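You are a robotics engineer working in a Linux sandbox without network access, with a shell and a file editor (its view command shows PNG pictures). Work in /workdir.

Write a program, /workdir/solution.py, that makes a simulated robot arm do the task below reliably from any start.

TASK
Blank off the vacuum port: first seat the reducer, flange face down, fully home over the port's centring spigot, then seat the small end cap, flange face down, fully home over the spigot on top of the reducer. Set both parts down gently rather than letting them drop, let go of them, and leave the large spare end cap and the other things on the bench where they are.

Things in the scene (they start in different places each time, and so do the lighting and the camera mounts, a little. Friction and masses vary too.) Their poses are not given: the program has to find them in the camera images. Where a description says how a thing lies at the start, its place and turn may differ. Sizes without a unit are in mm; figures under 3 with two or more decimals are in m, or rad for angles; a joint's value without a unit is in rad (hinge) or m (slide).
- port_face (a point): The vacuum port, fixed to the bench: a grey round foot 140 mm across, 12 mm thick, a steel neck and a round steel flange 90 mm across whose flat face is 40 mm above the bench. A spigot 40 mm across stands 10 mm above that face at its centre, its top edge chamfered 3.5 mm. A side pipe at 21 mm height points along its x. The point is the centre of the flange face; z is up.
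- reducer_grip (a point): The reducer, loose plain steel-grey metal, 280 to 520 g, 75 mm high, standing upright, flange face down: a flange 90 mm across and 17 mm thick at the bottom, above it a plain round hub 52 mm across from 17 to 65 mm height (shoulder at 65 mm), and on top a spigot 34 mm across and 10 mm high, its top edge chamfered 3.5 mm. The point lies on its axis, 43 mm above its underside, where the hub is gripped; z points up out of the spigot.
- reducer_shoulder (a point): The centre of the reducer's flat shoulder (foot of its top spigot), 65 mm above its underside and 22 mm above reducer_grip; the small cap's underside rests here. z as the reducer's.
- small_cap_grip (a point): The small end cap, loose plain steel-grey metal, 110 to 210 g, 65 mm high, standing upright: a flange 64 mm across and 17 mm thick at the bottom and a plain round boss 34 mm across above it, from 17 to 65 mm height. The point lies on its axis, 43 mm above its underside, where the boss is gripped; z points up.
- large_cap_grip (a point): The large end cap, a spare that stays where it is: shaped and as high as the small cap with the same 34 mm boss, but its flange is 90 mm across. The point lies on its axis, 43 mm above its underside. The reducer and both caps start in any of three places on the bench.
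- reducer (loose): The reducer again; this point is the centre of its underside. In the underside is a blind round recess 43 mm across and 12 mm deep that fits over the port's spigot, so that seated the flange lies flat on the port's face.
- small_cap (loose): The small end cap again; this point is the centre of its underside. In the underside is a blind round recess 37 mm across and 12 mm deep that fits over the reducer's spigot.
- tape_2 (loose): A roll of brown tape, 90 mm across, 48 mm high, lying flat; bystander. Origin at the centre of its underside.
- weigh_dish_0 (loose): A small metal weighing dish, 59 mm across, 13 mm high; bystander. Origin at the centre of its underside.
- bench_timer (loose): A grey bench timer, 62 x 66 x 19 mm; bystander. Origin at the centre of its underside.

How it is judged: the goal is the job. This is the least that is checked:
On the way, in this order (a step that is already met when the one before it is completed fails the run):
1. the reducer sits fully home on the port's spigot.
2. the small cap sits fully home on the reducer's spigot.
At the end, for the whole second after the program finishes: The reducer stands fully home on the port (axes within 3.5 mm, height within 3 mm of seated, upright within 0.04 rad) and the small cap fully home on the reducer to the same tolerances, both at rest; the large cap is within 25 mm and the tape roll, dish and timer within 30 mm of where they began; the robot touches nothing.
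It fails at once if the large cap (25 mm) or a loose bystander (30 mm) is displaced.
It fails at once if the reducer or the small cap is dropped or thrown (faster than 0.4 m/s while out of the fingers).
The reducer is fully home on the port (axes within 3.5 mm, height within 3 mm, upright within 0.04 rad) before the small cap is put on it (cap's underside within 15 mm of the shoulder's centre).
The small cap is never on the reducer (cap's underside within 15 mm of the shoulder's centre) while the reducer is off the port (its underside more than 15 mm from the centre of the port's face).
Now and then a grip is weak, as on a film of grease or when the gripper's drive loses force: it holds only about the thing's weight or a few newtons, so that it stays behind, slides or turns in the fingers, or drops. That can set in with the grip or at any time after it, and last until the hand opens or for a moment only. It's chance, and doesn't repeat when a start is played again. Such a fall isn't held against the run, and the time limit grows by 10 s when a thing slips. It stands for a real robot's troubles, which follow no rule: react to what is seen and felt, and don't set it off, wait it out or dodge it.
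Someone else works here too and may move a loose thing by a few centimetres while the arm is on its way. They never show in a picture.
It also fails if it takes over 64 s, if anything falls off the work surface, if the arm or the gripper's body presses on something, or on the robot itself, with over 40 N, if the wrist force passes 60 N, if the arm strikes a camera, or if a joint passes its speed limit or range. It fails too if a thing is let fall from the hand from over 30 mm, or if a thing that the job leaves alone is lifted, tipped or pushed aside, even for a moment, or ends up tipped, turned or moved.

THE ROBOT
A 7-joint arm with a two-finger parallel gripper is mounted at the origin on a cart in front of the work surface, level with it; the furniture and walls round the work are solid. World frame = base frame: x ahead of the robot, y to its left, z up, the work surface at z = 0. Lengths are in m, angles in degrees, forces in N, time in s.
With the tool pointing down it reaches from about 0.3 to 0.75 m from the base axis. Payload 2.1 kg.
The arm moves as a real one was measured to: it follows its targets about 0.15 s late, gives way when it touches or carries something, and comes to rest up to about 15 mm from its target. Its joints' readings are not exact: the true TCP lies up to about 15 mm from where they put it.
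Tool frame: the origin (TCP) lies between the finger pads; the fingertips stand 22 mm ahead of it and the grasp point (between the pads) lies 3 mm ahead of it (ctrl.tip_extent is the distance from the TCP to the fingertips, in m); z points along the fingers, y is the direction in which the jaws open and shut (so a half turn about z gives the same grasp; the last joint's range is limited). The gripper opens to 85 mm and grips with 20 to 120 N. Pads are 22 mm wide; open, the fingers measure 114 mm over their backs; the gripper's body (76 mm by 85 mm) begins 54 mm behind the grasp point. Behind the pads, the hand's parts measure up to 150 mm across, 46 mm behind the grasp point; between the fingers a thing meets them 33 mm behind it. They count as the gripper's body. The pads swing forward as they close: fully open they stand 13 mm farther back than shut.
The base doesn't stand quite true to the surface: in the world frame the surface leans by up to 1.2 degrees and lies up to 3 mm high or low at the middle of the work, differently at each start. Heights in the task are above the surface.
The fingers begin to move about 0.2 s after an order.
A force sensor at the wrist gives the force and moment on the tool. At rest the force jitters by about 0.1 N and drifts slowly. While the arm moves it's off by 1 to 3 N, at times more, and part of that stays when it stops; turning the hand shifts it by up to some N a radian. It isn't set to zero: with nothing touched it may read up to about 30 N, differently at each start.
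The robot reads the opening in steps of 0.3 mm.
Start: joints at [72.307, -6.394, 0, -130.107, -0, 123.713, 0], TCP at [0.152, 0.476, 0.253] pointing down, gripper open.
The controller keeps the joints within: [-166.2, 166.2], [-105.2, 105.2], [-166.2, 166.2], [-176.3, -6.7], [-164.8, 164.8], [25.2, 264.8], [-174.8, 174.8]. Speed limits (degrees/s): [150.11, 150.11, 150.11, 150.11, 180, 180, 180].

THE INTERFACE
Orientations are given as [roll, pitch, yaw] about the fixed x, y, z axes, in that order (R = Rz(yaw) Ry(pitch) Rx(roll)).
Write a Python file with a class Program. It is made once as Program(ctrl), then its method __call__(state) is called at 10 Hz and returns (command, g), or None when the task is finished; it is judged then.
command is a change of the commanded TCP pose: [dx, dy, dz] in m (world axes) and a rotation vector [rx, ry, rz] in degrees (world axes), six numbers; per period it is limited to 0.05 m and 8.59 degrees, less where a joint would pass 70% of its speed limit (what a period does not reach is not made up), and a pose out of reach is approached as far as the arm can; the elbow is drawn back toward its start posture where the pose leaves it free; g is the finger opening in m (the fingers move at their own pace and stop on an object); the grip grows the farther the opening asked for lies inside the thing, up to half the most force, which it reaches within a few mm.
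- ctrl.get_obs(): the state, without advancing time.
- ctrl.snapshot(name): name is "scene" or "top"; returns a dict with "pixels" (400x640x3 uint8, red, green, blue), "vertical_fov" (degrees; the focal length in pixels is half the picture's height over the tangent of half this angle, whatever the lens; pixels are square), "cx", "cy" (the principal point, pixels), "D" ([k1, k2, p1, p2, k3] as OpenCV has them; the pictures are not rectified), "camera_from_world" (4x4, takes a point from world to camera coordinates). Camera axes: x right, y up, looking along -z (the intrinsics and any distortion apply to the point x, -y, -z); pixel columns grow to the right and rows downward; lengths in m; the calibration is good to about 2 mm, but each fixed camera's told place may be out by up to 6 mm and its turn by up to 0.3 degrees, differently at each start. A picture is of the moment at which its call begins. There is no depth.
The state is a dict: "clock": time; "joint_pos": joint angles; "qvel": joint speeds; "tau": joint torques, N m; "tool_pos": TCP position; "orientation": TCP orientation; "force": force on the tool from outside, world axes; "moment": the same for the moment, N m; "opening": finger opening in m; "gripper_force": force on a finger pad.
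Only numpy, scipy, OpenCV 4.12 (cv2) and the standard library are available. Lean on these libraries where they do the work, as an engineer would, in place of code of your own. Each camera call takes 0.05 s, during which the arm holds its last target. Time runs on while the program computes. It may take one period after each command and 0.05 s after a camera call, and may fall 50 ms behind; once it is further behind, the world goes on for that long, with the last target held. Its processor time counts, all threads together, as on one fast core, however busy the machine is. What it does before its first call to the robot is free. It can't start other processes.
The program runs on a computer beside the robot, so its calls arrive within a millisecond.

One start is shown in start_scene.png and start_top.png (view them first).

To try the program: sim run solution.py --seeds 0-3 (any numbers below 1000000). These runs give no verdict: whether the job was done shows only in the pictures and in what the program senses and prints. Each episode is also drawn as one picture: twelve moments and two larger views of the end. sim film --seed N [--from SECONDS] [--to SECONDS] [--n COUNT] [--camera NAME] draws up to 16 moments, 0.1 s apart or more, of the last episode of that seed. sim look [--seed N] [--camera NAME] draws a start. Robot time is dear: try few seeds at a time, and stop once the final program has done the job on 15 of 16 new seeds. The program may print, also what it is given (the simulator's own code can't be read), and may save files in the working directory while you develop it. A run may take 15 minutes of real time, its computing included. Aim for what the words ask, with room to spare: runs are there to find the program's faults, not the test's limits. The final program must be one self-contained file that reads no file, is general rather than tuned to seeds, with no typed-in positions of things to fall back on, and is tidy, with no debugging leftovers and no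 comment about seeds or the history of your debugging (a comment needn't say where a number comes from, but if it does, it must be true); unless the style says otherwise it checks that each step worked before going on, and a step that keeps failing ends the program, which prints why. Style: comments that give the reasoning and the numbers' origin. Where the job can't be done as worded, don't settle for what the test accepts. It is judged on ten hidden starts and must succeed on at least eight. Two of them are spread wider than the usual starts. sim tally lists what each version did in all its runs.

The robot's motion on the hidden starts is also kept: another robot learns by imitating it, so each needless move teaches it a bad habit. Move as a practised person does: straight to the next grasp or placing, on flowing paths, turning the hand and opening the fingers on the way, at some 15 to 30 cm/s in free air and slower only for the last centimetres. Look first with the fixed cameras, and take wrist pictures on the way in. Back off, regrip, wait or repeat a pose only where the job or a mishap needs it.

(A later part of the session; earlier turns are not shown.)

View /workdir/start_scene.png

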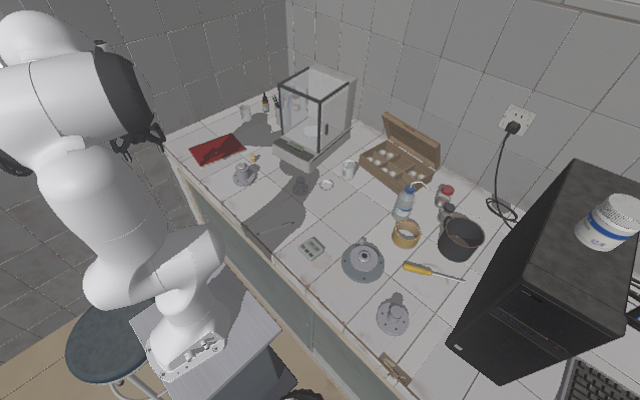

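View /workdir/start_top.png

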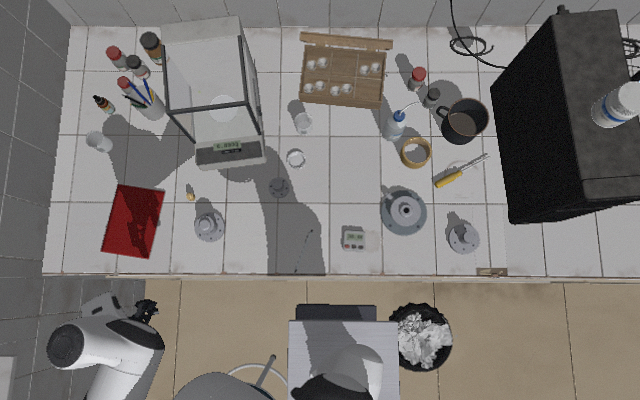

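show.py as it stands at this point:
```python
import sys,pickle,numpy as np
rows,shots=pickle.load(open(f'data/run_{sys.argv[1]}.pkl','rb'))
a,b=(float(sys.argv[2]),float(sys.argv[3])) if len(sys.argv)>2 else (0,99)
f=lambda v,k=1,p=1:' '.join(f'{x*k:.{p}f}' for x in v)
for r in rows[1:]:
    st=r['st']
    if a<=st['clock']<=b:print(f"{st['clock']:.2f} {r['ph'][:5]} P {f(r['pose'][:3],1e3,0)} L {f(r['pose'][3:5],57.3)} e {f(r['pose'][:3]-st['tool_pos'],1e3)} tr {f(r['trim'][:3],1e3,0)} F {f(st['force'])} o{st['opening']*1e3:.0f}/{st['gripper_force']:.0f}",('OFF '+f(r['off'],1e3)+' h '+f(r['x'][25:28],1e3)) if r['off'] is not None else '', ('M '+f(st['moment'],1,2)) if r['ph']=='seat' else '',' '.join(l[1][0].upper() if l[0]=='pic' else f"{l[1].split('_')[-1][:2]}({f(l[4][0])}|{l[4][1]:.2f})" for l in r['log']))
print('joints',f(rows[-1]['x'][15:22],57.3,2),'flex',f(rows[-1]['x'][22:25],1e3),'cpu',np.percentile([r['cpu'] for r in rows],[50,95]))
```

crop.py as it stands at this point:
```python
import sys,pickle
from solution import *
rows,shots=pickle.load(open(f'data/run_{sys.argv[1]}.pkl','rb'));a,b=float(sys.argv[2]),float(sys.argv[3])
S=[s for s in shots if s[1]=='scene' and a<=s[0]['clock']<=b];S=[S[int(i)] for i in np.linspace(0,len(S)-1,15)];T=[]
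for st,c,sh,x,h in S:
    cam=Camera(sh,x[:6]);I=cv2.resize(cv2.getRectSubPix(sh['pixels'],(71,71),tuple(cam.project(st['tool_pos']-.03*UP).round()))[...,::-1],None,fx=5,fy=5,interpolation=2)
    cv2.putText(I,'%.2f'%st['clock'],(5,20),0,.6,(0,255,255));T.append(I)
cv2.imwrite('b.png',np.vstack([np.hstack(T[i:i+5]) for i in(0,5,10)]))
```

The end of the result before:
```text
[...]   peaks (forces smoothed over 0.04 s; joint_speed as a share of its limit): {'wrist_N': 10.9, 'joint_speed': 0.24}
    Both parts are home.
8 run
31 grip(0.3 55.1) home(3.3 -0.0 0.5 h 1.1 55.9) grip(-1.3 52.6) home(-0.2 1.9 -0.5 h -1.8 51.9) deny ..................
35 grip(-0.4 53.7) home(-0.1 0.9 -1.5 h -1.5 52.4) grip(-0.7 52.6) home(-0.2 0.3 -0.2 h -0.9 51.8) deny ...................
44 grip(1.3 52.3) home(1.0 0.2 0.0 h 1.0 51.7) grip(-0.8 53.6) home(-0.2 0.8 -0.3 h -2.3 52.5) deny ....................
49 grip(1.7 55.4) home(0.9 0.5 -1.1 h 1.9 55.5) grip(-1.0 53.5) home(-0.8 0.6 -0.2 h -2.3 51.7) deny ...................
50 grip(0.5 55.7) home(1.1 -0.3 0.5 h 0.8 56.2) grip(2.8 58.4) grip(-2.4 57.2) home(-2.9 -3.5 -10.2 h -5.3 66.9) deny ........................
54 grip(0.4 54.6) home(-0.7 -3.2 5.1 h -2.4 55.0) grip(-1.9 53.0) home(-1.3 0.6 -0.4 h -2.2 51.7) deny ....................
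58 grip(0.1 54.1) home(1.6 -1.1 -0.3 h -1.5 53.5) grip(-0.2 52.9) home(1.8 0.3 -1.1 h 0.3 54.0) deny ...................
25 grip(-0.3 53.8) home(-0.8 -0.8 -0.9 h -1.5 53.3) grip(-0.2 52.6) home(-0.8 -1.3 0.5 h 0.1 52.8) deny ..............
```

```bash
cd /workdir; python3 show.py 50 12.5 21 | cut -c1-230; echo; python3 show.py 54 3 9.5| cut -c1-230; python3 crop.py 50 13.5 21
```

View /workdir/b.png

```text
12.57 pick P 357 350 63 L 0.2 0.7 e -5.8 0.4 -1.2 tr 6 -2 5 F -2.4 3.3 0.2 o67/0   
12.68 pick P 356 349 62 L 0.0 0.8 e -5.8 0.3 -1.2 tr 6 -2 5 F -2.3 2.5 0.1 o67/0   
12.78 pick P 356 348 62 L 0.0 0.8 e -5.8 0.3 -1.2 tr 6 -2 5 F -2.0 2.9 0.2 o54/0   
12.88 pick P 356 348 62 L -0.0 0.8 e -5.7 0.3 -1.2 tr 6 -2 5 F -2.2 2.7 -0.0 o39/0   
12.97 pick P 356 348 62 L -0.0 0.7 e -5.7 0.3 -1.2 tr 6 -2 5 F -1.8 3.2 -0.2 o32/59   
13.07 carry P 356 348 62 L -0.1 0.7 e -5.8 0.5 -1.2 tr 6 -1 2 F -2.2 2.6 -0.5 o32/60 OFF -234.8 238.8 -101.5 h 2.8 0.0 58.4  T co(-0.4 0.2|0.76)
13.22 carry P 356 348 62 L -0.1 0.7 e -5.7 0.5 -1.1 tr 6 -0 1 F -2.1 2.6 0.2 o32/60 OFF -234.8 238.8 -101.5 h 2.8 0.0 58.6  S co(0.2 -0.2|0.33) ha(0.1 -0.2|0.55) he(-0.2 0.0|0.24) he(1.1 2.6|0.35)
13.38 carry P 357 349 66 L -0.1 0.9 e -5.6 0.5 -1.1 tr 6 -0 3 F -1.9 3.2 -2.4 o32/60 OFF -234.4 239.7 -112.9 h 2.6 -0.0 73.7  S co(-0.2 0.3|0.34) ha(0.1 0.0|0.55) he(-0.2 0.2|0.27) he(0.9 2.8|0.39)
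13.53 carry P 359 352 86 L -0.2 0.9 e -5.5 0.5 -1.2 tr 5 -1 5 F -0.9 3.2 -0.4 o32/60 OFF -232.4 241.9 -93.0 h 2.6 -0.0 73.7  
13.62 carry P 359 351 103 L -0.3 0.5 e -5.4 0.6 -1.3 tr 5 -1 4 F -2.2 2.6 0.4 o32/60 OFF -231.6 241.3 -75.7 h 2.6 -0.0 73.7  
13.72 carry P 358 350 115 L -0.2 0.3 e -5.3 0.6 -1.3 tr 4 -2 3 F -2.1 2.5 0.6 o32/59 OFF -232.1 239.9 -64.0 h 2.6 -0.0 73.7  
13.82 carry P 356 348 116 L -0.1 0.4 e -5.3 0.6 -1.3 tr 4 -1 2 F -2.3 2.9 1.4 o32/59 OFF -234.2 238.2 -63.3 h 2.6 -0.0 73.7  
13.93 carry P 355 346 107 L -0.1 0.5 e -5.3 0.5 -1.3 tr 5 -1 2 F -2.2 3.2 0.2 o32/59 OFF -235.9 236.5 -71.9 h 2.6 -0.0 73.7  
14.03 carry P 355 346 93 L 0.1 0.6 e -5.4 0.5 -1.2 tr 5 -0 2 F -2.4 3.5 -0.8 o32/59 OFF -236.2 236.4 -85.8 h 2.6 -0.0 73.7  
14.12 carry P 355 346 79 L 0.2 0.8 e -5.5 0.4 -1.2 tr 5 0 3 F -1.7 3.0 -2.8 o32/59 OFF -236.5 236.8 -99.7 h 2.6 -0.0 73.7  
14.22 carry P 354 346 69 L 0.3 0.9 e -5.6 0.4 -1.1 tr 6 1 5 F -2.3 2.3 -1.5 o32/59 OFF -237.0 237.0 -109.6 h 2.6 -0.0 73.7  
14.32 carry P 354 347 64 L 0.2 0.8 e -5.6 0.4 -1.1 tr 7 1 6 F -2.1 2.3 -1.5 o32/59 OFF -237.0 237.5 -114.4 h 2.6 -0.0 73.7  
14.43 carry P 355 348 63 L 0.1 0.7 e -5.6 0.4 -1.1 tr 7 1 6 F -1.8 2.4 -1.0 o32/59   
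14.53 carry P 355 349 63 L 0.1 0.6 e -5.6 0.4 -1.1 tr 7 1 6 F -1.9 3.0 -1.2 o32/59   
14.62 carry P 355 349 63 L 0.1 0.7 e -5.6 0.4 -1.1 tr 7 1 6 F -2.0 2.9 -1.1 o32/59   
14.72 pick P 355 349 63 L 0.2 0.7 e -5.8 0.7 -1.1 tr 7 1 6 F -2.0 2.6 0.2 o45/0   T co(-0.3 0.2|0.76) ho(0.2 0.0|0.61) ho(0.2 0.0|0.61)
14.88 pick P 355 350 64 L 0.3 0.6 e -5.8 0.7 -1.1 tr 7 1 6 F -2.1 2.5 0.3 o66/0   
14.97 pick P 356 350 63 L 0.3 0.5 e -5.8 0.7 -1.1 tr 7 1 6 F -2.2 2.5 0.9 o67/0   
15.07 pick P 357 352 61 L 0.3 0.5 e -5.8 0.7 -1.1 tr 7 1 6 F -2.2 2.9 0.5 o54/0   
15.18 pick P 357 352 60 L 0.2 0.6 e -5.8 0.7 -1.1 tr 7 1 6 F -2.1 3.2 -0.2 o39/0   
15.28 pick P 358 353 61 L 0.3 0.5 e -5.8 0.7 -1.1 tr 7 1 6 F -1.6 3.4 -0.5 o32/60   
15.38 carry P 358 353 61 L 0.3 0.5 e -5.6 0.6 -0.9 tr 6 -0 4 F -2.2 2.9 -1.1 o32/60 OFF -235.4 239.1 -101.5 h -2.4 0.0 57.2  S co(-0.4 0.3|0.37) ha(0.1 -0.2|0.53) he(-0.3 -0.4|0.24) he(0.9 2.0|0.33)
15.53 carry P 358 352 60 L 0.3 0.5 e -5.6 0.6 -0.9 tr 6 -1 3 F -2.5 2.9 -1.3 o32/60 OFF -235.3 238.8 -101.8 h -2.4 0.0 57.2  S co(-0.5 0.3|0.38) ha(0.1 0.0|0.53) he(-0.3 -0.3|0.25) he(0.9 2.0|0.36)
15.68 carry P 358 351 65 L 0.1 0.6 e -5.6 0.5 -0.9 tr 5 -1 5 F -2.1 2.1 -1.8 o32/60 OFF -235.6 237.7 -97.1 h -2.3 0.0 57.2  T co(0.0 0.2|0.78)
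15.82 carry P 358 351 88 L -0.1 0.6 e -5.4 0.5 -1.5 tr 5 -1 6 F -2.5 2.7 -2.6 o32/60 OFF -235.6 236.9 -74.4 h -2.4 0.0 56.9  S co(0.3 0.2|0.46) ha(0.1 0.3|0.51) he(-0.4 0.1|0.24) he(0.7 2.8|0.32)
15.97 carry P 357 350 124 L -0.1 0.3 e -5.6 0.7 -1.9 tr 5 -1 5 F -2.6 3.8 -0.8 o32/60 OFF -237.1 235.3 -49.5 h -3.6 -0.0 68.6  S co(0.0 0.1|0.53) ha(-0.1 0.3|0.53) he(-0.7 -0.2|0.32) he(0.6 2.8|0.54)
16.12 carry P 363 341 160 L 0.0 0.1 e -5.6 1.3 -2.0 tr 5 -0 4 F -3.1 4.2 -1.1 o32/60 OFF -231.3 227.2 -13.7 h -3.4 -0.0 68.8  T co(-0.5 0.6|0.79)
16.27 carry P 380 324 186 L 0.2 0.2 e -6.1 2.2 -2.1 tr 6 0 4 F -2.5 3.2 0.7 o32/60 OFF -215.2 209.1 13.5 h -4.8 -0.0 67.2  S co(-0.4 0.0|0.60) ha(-0.5 0.2|0.57) he(-0.8 0.0|0.36) he(-0.9 -0.0|0.36)
16.43 carry P 406 299 199 L 0.3 0.3 e -6.3 3.2 -2.0 tr 6 -0 3 F -1.8 3.4 0.3 o32/60 OFF -189.4 184.1 26.7 h -5.3 -0.0 66.7  S co(-0.3 0.0|0.60) ha(-0.6 0.0|0.58) he(-0.6 0.0|0.34) he(-0.6 -0.0|0.34)
16.57 carry P 437 269 200 L 0.4 0.2 e -6.0 4.1 -2.2 tr 7 -1 3 F -1.6 3.7 -0.4 o32/59 OFF -158.7 154.7 27.9 h -5.2 -0.0 66.9  T co(-0.5 0.2|0.77)
16.73 carry P 469 241 195 L 0.2 0.4 e -6.2 5.1 -2.0 tr 7 -2 3 F -1.1 3.6 -2.6 o32/60 OFF -127.2 126.2 22.5 h -5.3 -0.0 66.9  S co(0.1 -0.3|0.59) ha(-0.7 -0.2|0.51) he(-0.5 -0.1|0.30) he(-0.5 -0.1|0.30)
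16.88 carry P 500 214 192 L 0.2 0.7 e -6.1 6.2 -1.9 tr 8 -3 3 F -1.3 3.0 -1.4 o32/60 OFF -96.1 98.9 19.8 h -5.4 -0.1 66.8  S co(0.2 0.0|0.56) ha(-0.5 -0.2|0.46) he(-0.5 -0.1|0.30) he(-0.5 -0.1|0.30)
17.02 carry P 531 184 193 L 0.4 0.9 e -6.0 6.2 -1.8 tr 8 -4 3 F -1.4 3.0 -1.8 o32/60 OFF -65.3 69.4 20.8 h -5.4 -0.1 66.8  T co(0.6 0.2|0.74)
17.18 carry P 556 160 201 L 0.4 1.1 e -5.5 6.6 -1.9 tr 7 -5 4 F -1.9 2.2 -2.2 o32/60 OFF -41.1 45.2 29.0 h -5.4 -0.1 66.8  S co(0.6 0.2|0.55) ha(-0.1 -0.2|0.45)
17.32 carry P 576 141 213 L 0.6 1.0 e -5.0 6.9 -2.0 tr 7 -6 4 F -1.6 2.8 1.6 o32/60 OFF -20.2 26.5 40.7 h -5.4 -0.1 66.8  S co(0.7 0.2|0.57) ha(-0.1 -0.2|0.43)
17.48 carry P 592 123 214 L 0.7 0.9 e -4.8 7.0 -2.0 tr 6 -7 4 F -1.8 1.3 0.7 o32/60 OFF -4.3 9.1 41.6 h -5.3 -0.1 66.8  T co(0.3 0.1|0.80)
17.62 carry P 599 114 205 L 0.8 1.1 e -4.7 7.0 -1.9 tr 6 -7 5 F -1.9 2.0 -0.6 o32/60 OFF 2.6 0.2 33.2 h -5.3 -0.1 66.8  S co(0.5 0.0|0.64) ha(0.0 -0.2|0.43)
17.77 carry P 601 114 196 L 0.8 0.9 e -4.6 6.9 -2.0 tr 4 -8 5 F -2.4 2.9 -2.1 o32/60 OFF 5.0 0.1 23.6 h -5.3 -0.1 66.8  S co(0.5 0.2|0.63) ha(0.1 -0.1|0.45)
17.93 carry P 600 117 190 L 0.9 0.6 e -4.7 6.7 -1.9 tr 2 -9 6 F -1.8 3.3 -1.0 o32/59 OFF 4.0 2.6 18.1 h -5.3 -0.1 66.9  T co(0.4 -0.1|0.76)
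18.07 carry P 599 117 187 L 0.9 0.5 e -4.6 6.6 -2.0 tr 1 -9 6 F -1.9 3.3 -1.0 o32/59 OFF 3.2 2.4 14.5 h -5.3 -0.1 66.9  S co(0.5 0.2|0.59) ha(0.0 0.0|0.47)
18.23 seat P 597 116 183 L 1.0 0.5 e -4.5 6.6 -2.0 tr 1 -9 7 F -1.9 3.4 -0.9 o32/59 OFF 1.7 1.6 10.9 h -5.3 -0.1 66.9 M 0.09 0.10 -0.07 S co(0.3 0.2|0.62) ha(0.0 -0.1|0.47)
18.38 seat P 597 116 182 L 1.0 0.6 e -4.6 6.6 -2.0 tr 1 -10 7 F -1.9 3.0 -0.7 o32/59 OFF 0.7 1.9 9.7 h -5.3 -0.1 66.9 M 0.13 0.11 -0.07 
18.48 seat P 596 116 181 L 0.9 0.6 e -4.6 6.6 -2.0 tr 0 -10 7 F -1.6 2.8 -0.7 o32/59 OFF 0.6 1.7 9.2 h -5.3 -0.1 66.9 M 0.12 0.08 -0.08 
18.57 seat P 596 116 180 L 0.7 0.5 e -4.6 6.6 -2.0 tr 0 -10 7 F -1.8 3.3 -0.9 o32/59 OFF -0.1 1.1 7.4 h -5.3 -0.1 66.9 M 0.12 0.09 -0.08 
18.68 seat P 595 115 177 L 0.5 0.5 e -4.6 6.6 -2.0 tr 0 -10 7 F -1.6 3.3 -0.9 o32/59 OFF -1.1 0.2 5.0 h -5.3 -0.1 66.9 M 0.13 0.10 -0.08 
18.77 seat P 594 114 175 L 0.4 0.5 e -4.6 6.6 -2.0 tr 0 -10 7 F -2.4 2.9 -1.5 o32/59 OFF -2.0 -0.8 2.7 h -5.3 -0.1 66.9 M 0.12 0.10 -0.08 
18.88 seat P 593 113 173 L 0.2 0.4 e -4.6 6.6 -1.9 tr 0 -10 7 F -2.1 2.9 -0.9 o32/59 OFF -2.6 -1.6 0.7 h -5.3 -0.1 66.9 M 0.13 0.12 -0.09 
18.98 seat P 593 113 171 L -0.0 0.3 e -4.6 6.6 -1.9 tr 0 -10 7 F -1.6 2.9 -0.5 o32/60 OFF -3.0 -2.2 -1.5 h -5.3 -0.1 66.9 M 0.15 0.12 -0.07 
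19.07 seat P 592 113 168 L -0.2 0.3 e -4.6 6.6 -1.9 tr 0 -10 7 F -2.0 2.9 -0.7 o32/60 OFF -3.1 -2.9 -4.2 h -5.3 -0.1 66.9 M 0.15 0.11 -0.08 
19.18 let_g P 593 112 165 L -0.4 0.3 e -4.6 6.6 -1.9 tr 0 -10 7 F -1.9 3.0 -1.4 o32/60   
19.27 let_g P 593 112 162 L -0.5 0.2 e -4.7 6.6 -1.9 tr 0 -10 7 F -1.1 3.1 -1.3 o32/60   
19.38 let_g P 592 110 161 L -1.2 0.1 e -4.7 6.6 -1.9 tr 0 -10 7 F -0.9 4.0 -2.3 o32/60   
19.48 stand P 591 110 164 L -1.4 -0.2 e -4.7 6.5 -2.2 tr 1 -9 7 F -1.6 3.2 -0.0 o45/0   S co(0.1 0.3|0.64) ha(0.0 0.2|0.49)
19.62 stand P 593 110 170 L -1.3 -0.7 e -4.6 6.4 -2.3 tr 0 -9 5 F -1.9 3.5 0.8 o66/0   S co(0.4 0.2|0.65) ha(0.1 0.0|0.47) ho(0.3 0.7|0.27) ho(0.3 2.9|0.31)
19.77 stand P 591 110 177 L -1.2 -0.0 e -4.5 6.3 -2.4 tr 1 -8 6 F -1.2 2.8 -0.4 o67/0   S co(0.3 0.2|0.57) ha(0.1 0.1|0.51) ho(0.3 0.7|0.28) ho(0.3 3.1|0.34)
19.93 stand P 591 110 199 L -1.1 0.5 e -4.4 6.3 -2.5 tr 2 -7 6 F -2.9 4.4 0.1 o67/0   S co(0.0 0.0|0.52) ha(0.0 0.2|0.49) ho(0.2 0.9|0.25) ho(0.3 3.5|0.29)
20.07 stand P 591 111 222 L -0.8 0.3 e -4.4 6.3 -2.4 tr 2 -7 4 F -2.3 3.1 2.6 o67/0   S co(-0.2 -0.2|0.48) ha(0.0 0.1|0.48) ho(0.2 0.5|0.27) ho(0.2 0.6|0.27)
20.23 - P 590 111 227 L -0.7 0.3 e -4.4 6.3 -2.4 tr 2 -7 4 F -2.3 2.9 -0.1 o67/0   
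joints 0.46 0.17 0.22 -0.26 0.14 0.08 0.00 flex -1.3 -0.8 1.3 cpu [0.0250036  0.08530179]

3.02 pick P 403 445 59 L 0.3 -0.1 e -3.2 -1.3 -2.8 tr 5 -1 5 F -1.4 -7.6 1.6 o85/0   S co(0.0 0.1|0.38) ha(0.2 0.1|0.55) be(0.0 0.0|0.53) be(0.0 0.0|0.53)
3.17 pick P 403 446 57 L 0.4 -0.1 e -3.2 -1.3 -2.8 tr 5 -1 5 F -1.5 -7.8 2.1 o85/0   
3.27 pick P 403 447 56 L 0.4 -0.1 e -3.2 -1.3 -2.8 tr 5 -1 5 F -1.6 -7.9 2.5 o85/0   
3.38 pick P 403 448 57 L 0.4 -0.2 e -3.2 -1.3 -2.8 tr 5 -1 5 F -1.4 -7.4 2.4 o73/0   
3.48 pick P 403 448 57 L 0.5 -0.1 e -3.2 -1.3 -2.8 tr 5 -1 5 F -1.4 -7.7 2.5 o59/0   
3.58 pick P 404 449 58 L 0.6 -0.2 e -3.2 -1.3 -2.8 tr 5 -1 5 F -1.6 -8.0 0.5 o50/64   
3.67 carry P 404 449 58 L 0.6 -0.1 e -3.2 -1.2 -2.8 tr 5 -0 4 F -1.9 -7.9 2.1 o50/64 OFF -139.3 563.9 -36.2 h 0.4 0.0 54.6  T co(-0.2 0.0|0.76)
3.83 carry P 404 449 58 L 0.7 -0.1 e -3.3 -1.2 -2.9 tr 5 -0 4 F -2.4 -7.9 2.2 o50/64 OFF -139.1 564.2 -36.1 h 0.7 -0.0 54.4  S co(0.3 0.0|0.33) ha(0.2 0.1|0.52) he(-0.2 -0.1|0.60) he(-0.2 -0.0|0.60)
3.98 carry P 404 447 62 L -0.0 -0.3 e -3.3 -1.3 -3.1 tr 5 1 7 F -1.1 -7.5 -3.2 o50/63 OFF -138.7 561.7 -31.9 h 0.5 -0.0 54.2  S co(0.2 0.2|0.32) ha(0.2 0.2|0.52) he(-0.1 0.2|0.61) he(-0.1 0.2|0.61)
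4.12 carry P 403 448 84 L -0.3 -0.3 e -3.3 -1.2 -3.1 tr 5 2 8 F -1.3 -7.0 -1.2 o50/38 OFF -139.2 561.7 -9.2 h 0.6 -0.0 54.3  T co(0.1 0.1|0.77)
4.28 carry P 403 448 118 L -0.1 -0.3 e -3.5 -1.6 -3.3 tr 5 2 8 F -1.9 -6.1 0.6 o49/67 OFF -140.1 561.9 24.3 h -0.2 -0.0 54.6  S co(-0.4 -0.3|0.51) ha(0.1 0.2|0.56) he(0.0 1.2|0.60) he(0.0 1.3|0.60)
4.42 carry P 407 439 140 L 0.1 -0.4 e -3.8 -1.5 -3.0 tr 5 2 6 F -3.5 -5.8 1.5 o49/67 OFF -136.4 552.7 46.1 h -0.6 -0.0 54.9  S co(-0.7 -0.3|0.54) ha(-0.1 -0.1|0.56) he(-0.2 0.7|0.60) he(-0.2 0.7|0.60)
4.58 carry P 415 415 140 L -0.2 -0.4 e -3.7 -0.6 -3.3 tr 4 2 6 F -2.5 -6.0 -0.3 o49/67 OFF -128.8 528.2 46.5 h -0.9 -0.0 54.7  T co(-1.1 -0.3|0.77)
4.72 carry P 423 379 134 L 0.2 0.1 e -3.8 -0.1 -2.6 tr 4 2 7 F -1.9 -6.8 -1.6 o49/67 OFF -120.7 493.0 39.6 h -1.1 -0.0 54.9  S co(-0.3 -0.5|0.60) ha(-0.2 -0.5|0.57) he(-0.2 0.0|0.59) he(-0.2 -0.0|0.59)
4.88 carry P 434 337 136 L 0.3 0.2 e -3.7 0.0 -2.3 tr 3 2 7 F -1.0 -8.2 -1.1 o49/67 OFF -109.7 450.6 42.3 h -1.2 -0.0 55.1  S co(-0.4 -0.3|0.57) ha(0.1 -0.2|0.57) he(0.1 0.3|0.64) he(0.0 0.2|0.64)
5.03 carry P 446 299 150 L 0.9 -0.3 e -3.4 1.3 -2.7 tr 2 2 7 F -1.9 -7.1 -0.5 o49/67 OFF -97.7 413.5 56.3 h -1.3 -0.0 55.0  T co(-1.1 -0.5|0.77)
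5.17 carry P 453 259 158 L 1.2 -0.4 e -3.1 1.9 -2.0 tr 2 1 6 F -2.2 -7.8 -1.0 o49/67 OFF -90.1 373.2 64.2 h -1.3 -0.0 55.2  S co(-0.2 -0.4|0.64) ha(0.0 -0.6|0.49) he(0.2 -0.1|0.64) he(0.2 -0.1|0.64)
5.33 carry P 460 216 156 L 0.9 0.1 e -2.9 2.3 -1.6 tr 3 1 6 F -2.8 -6.9 -1.0 o49/67 OFF -83.9 330.1 61.6 h -1.4 0.0 55.3  S co(-0.3 -0.3|0.61) ha(-0.1 -0.4|0.51) he(0.1 0.1|0.59) he(0.2 0.0|0.59)
5.47 carry P 470 176 153 L 0.7 0.2 e -2.6 3.1 -1.9 tr 3 1 6 F -1.9 -7.6 -0.6 o49/67 OFF -73.8 289.5 58.5 h -1.4 0.0 55.4  T co(-0.6 -0.3|0.74)
5.62 carry P 480 136 145 L 0.9 0.1 e -2.2 3.4 -1.7 tr 3 0 5 F -2.7 -7.2 -0.3 o49/67 OFF -64.2 249.9 51.0 h -1.5 0.0 55.3  S co(0.0 0.0|0.70) ha(0.2 -0.3|0.53) he(0.3 0.0|0.57) he(0.3 0.0|0.57)
5.78 carry P 488 97 135 L 1.1 0.2 e -1.8 3.7 -1.6 tr 4 -0 5 F -1.6 -7.8 -1.4 o49/67 OFF -56.1 210.0 41.4 h -1.8 0.0 55.3  S co(-0.1 0.1|0.64) ha(0.2 -0.2|0.52) he(0.2 0.3|0.58) he(0.2 0.3|0.58)
5.92 carry P 496 56 132 L 1.0 0.2 e -1.4 4.3 -1.9 tr 5 -1 5 F -1.3 -8.3 0.1 o49/67 OFF -47.7 169.4 38.4 h -1.9 0.0 55.3  T co(-0.4 -0.5|0.75)
6.08 carry P 512 15 135 L 0.8 -0.6 e -1.0 4.6 -1.9 tr 5 -1 4 F -1.3 -7.7 0.3 o49/67 OFF -31.7 128.4 41.1 h -2.0 0.0 55.2  S co(-0.1 -0.1|0.71) ha(0.1 -0.1|0.53) he(0.2 0.1|0.51) he(0.2 0.2|0.51)
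6.22 carry P 524 -25 134 L 0.4 -0.2 e -0.6 5.0 -1.8 tr 5 -2 4 F -2.1 -8.6 0.9 o49/67 OFF -19.4 87.3 39.9 h -2.0 0.0 55.2  S co(-0.1 -0.1|0.70) ha(0.1 -0.1|0.56) he(0.0 -0.1|0.55) he(0.1 -0.1|0.55)
6.38 carry P 534 -63 132 L 0.2 0.3 e -0.2 5.4 -2.0 tr 4 -3 5 F -1.7 -9.0 -0.5 o49/67 OFF -9.8 49.4 38.0 h -2.0 0.0 55.2  T co(-0.2 -0.3|0.72)
6.53 carry P 542 -92 131 L 0.2 0.5 e 0.3 5.4 -2.1 tr 3 -3 5 F -2.2 -8.4 -1.5 o49/67 OFF -2.6 20.5 37.3 h -2.2 0.0 55.1  S co(0.0 0.1|0.69) ha(0.4 0.0|0.57)
6.67 carry P 546 -108 129 L 0.5 0.3 e 0.6 5.3 -2.1 tr 2 -3 6 F -1.3 -8.2 -0.9 o49/67 OFF 2.0 4.2 35.0 h -2.3 0.0 55.1  S co(0.2 0.1|0.70) ha(0.4 0.0|0.58)
6.83 carry P 547 -112 121 L 1.0 0.3 e 0.7 5.3 -2.1 tr 1 -5 7 F -1.7 -7.7 -0.9 o49/67 OFF 3.3 0.8 27.4 h -2.2 0.0 55.1  T co(0.2 -0.3|0.74)
6.97 carry P 548 -112 114 L 1.0 0.2 e 0.8 5.1 -2.2 tr -1 -5 7 F -2.1 -7.5 -1.3 o49/67 OFF 4.4 0.5 19.9 h -2.3 0.0 55.0  S co(0.3 -0.1|0.40) ha(0.4 0.1|0.56)
7.12 carry P 548 -112 110 L 0.9 -0.1 e 0.9 5.0 -2.2 tr -2 -5 8 F -1.8 -7.0 -0.7 o49/67 OFF 4.3 0.4 16.1 h -2.4 0.0 55.0  S co(0.4 0.0|0.37) ha(0.3 0.1|0.55)
7.28 seat P 548 -113 108 L 1.0 -0.3 e 1.0 5.0 -2.2 tr -2 -5 8 F -3.4 -6.8 6.2 o49/68 OFF 4.2 -0.1 14.4 h -2.4 0.0 55.0 M -0.15 0.80 0.25 T co(0.0 -0.2|0.74)
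7.42 seat P 548 -113 108 L 1.1 -0.4 e 1.0 5.0 -2.2 tr -2 -5 8 F -2.7 -7.0 6.6 o49/68 OFF 4.1 -0.1 14.4 h -2.4 0.0 55.0 M -0.22 0.61 0.26 
7.53 seat P 548 -113 108 L 1.0 -0.5 e 1.0 5.0 -2.2 tr -2 -5 8 F -2.8 -6.9 8.0 o49/68 OFF 4.1 -0.0 14.3 h -2.4 0.0 55.0 M -0.18 0.63 0.25 
7.62 seat P 548 -113 108 L 1.0 -0.6 e 1.0 5.0 -2.2 tr -2 -5 8 F -3.2 -6.3 9.7 o49/68 OFF 4.2 0.1 14.2 h -2.4 0.0 55.0 M -0.12 0.76 0.25 
7.72 seat P 547 -113 108 L 1.0 -0.6 e 1.0 5.0 -2.2 tr -2 -5 8 F -2.8 -6.3 10.1 o49/68 OFF 4.1 0.1 14.2 h -2.4 0.0 55.0 M 0.11 0.63 0.24 
7.83 seat P 547 -112 108 L 0.7 -0.5 e 1.0 5.0 -2.2 tr -2 -5 8 F -2.5 -6.0 10.5 o49/68 OFF 4.1 0.0 14.1 h -2.4 0.0 55.0 M 0.15 0.58 0.24 
7.92 seat P 548 -112 108 L 0.5 -0.5 e 1.0 5.0 -2.2 tr -2 -5 8 F -2.7 -5.8 11.4 o49/68 OFF 4.2 0.0 14.0 h -2.4 0.0 55.0 M 0.11 0.69 0.25 
8.03 seat P 548 -112 108 L 0.5 -0.5 e 1.0 5.0 -2.2 tr -2 -5 8 F -2.6 -5.4 10.7 o49/69 OFF 4.3 -0.1 14.0 h -2.4 0.0 55.0 M 0.20 0.70 0.26 
8.12 seat P 547 -114 109 L 0.5 -0.5 e 1.0 5.0 -2.2 tr -2 -5 8 F -1.1 -6.8 1.0 o49/68 OFF 3.9 -1.3 14.7 h -2.4 0.0 55.0 M -0.06 0.06 0.25 
8.22 seat P 545 -117 109 L 0.5 -0.1 e 1.0 5.0 -2.2 tr -3 -5 6 F -2.1 -7.9 -1.8 o49/67 OFF 0.9 -4.7 15.4 h -2.4 0.0 55.0 M -0.31 0.24 0.26 
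8.32 seat P 544 -119 112 L 0.5 -0.0 e 1.0 5.0 -2.2 tr -2 -4 7 F -2.5 -7.3 -1.2 o49/67 OFF -0.0 -6.5 17.8 h -2.4 0.0 55.0 M -0.31 0.23 0.27 
8.43 seat P 544 -118 113 L 0.5 -0.2 e 1.1 5.0 -2.2 tr -2 -4 7 F -1.9 -7.0 -0.5 o49/67 OFF 0.8 -5.9 19.5 h -2.4 0.0 55.0 M -0.27 0.18 0.26 
8.53 seat P 545 -117 113 L 0.6 -0.2 e 1.0 5.0 -2.2 tr -2 -5 7 F -2.2 -7.3 -1.2 o49/67 OFF 0.9 -4.7 19.3 h -2.4 0.0 55.0 M -0.25 0.20 0.26 
8.62 seat P 545 -116 113 L 0.6 -0.1 e 1.0 5.1 -2.2 tr -2 -5 7 F -1.7 -7.2 -0.8 o49/67 OFF 0.8 -4.0 19.0 h -2.4 0.0 55.0 M -0.25 0.18 0.25 
8.72 seat P 544 -117 112 L 0.6 -0.0 e 1.0 5.1 -2.2 tr -2 -5 6 F -1.9 -7.5 -0.4 o49/67 OFF -0.0 -4.2 18.1 h -2.4 0.0 55.0 M -0.25 0.21 0.26 
8.82 seat P 543 -117 109 L 0.5 -0.2 e 1.0 5.1 -2.2 tr -1 -4 5 F -2.1 -7.4 -0.4 o49/67 OFF -0.5 -5.1 15.4 h -2.4 0.0 55.0 M -0.26 0.21 0.26 
8.93 seat P 543 -117 105 L 0.5 -0.2 e 1.0 5.1 -2.2 tr -1 -4 5 F -4.3 -4.1 7.0 o49/68 OFF -0.9 -5.0 11.3 h -2.4 0.0 55.0 M 1.23 1.09 0.29 
9.03 seat P 543 -115 103 L 0.6 -0.2 e 1.0 5.1 -2.1 tr -1 -6 5 F -2.9 -6.4 0.1 o49/67 OFF -0.6 -2.9 9.0 h -2.4 0.0 55.0 M -0.18 0.39 0.27 
9.12 seat P 543 -116 99 L 0.6 -0.1 e 1.0 5.1 -2.1 tr -1 -6 5 F -10.3 0.3 26.2 o49/71 OFF -0.9 -3.3 4.9 h -2.4 0.0 55.0 M 1.48 1.85 0.33 
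9.22 let_g P 543 -114 96 L 0.7 -0.1 e 0.5 6.2 -5.0 tr -1 -6 5 F -5.8 -4.5 9.5 o49/68   
9.32 let_g P 543 -114 96 L 0.7 -0.1 e 0.5 6.2 -5.0 tr -1 -6 5 F -4.9 -5.1 6.0 o49/68   
9.43 let_g P 543 -114 96 L 0.7 -0.2 e 0.5 6.2 -5.0 tr -1 -6 5 F -3.9 -6.8 7.6 o49/68   
joints 0.27 0.07 0.24 -0.17 0.08 -0.23 0.01 flex 1.5 0.4 -0.1 cpu [0.02438887 0.06940571]
```

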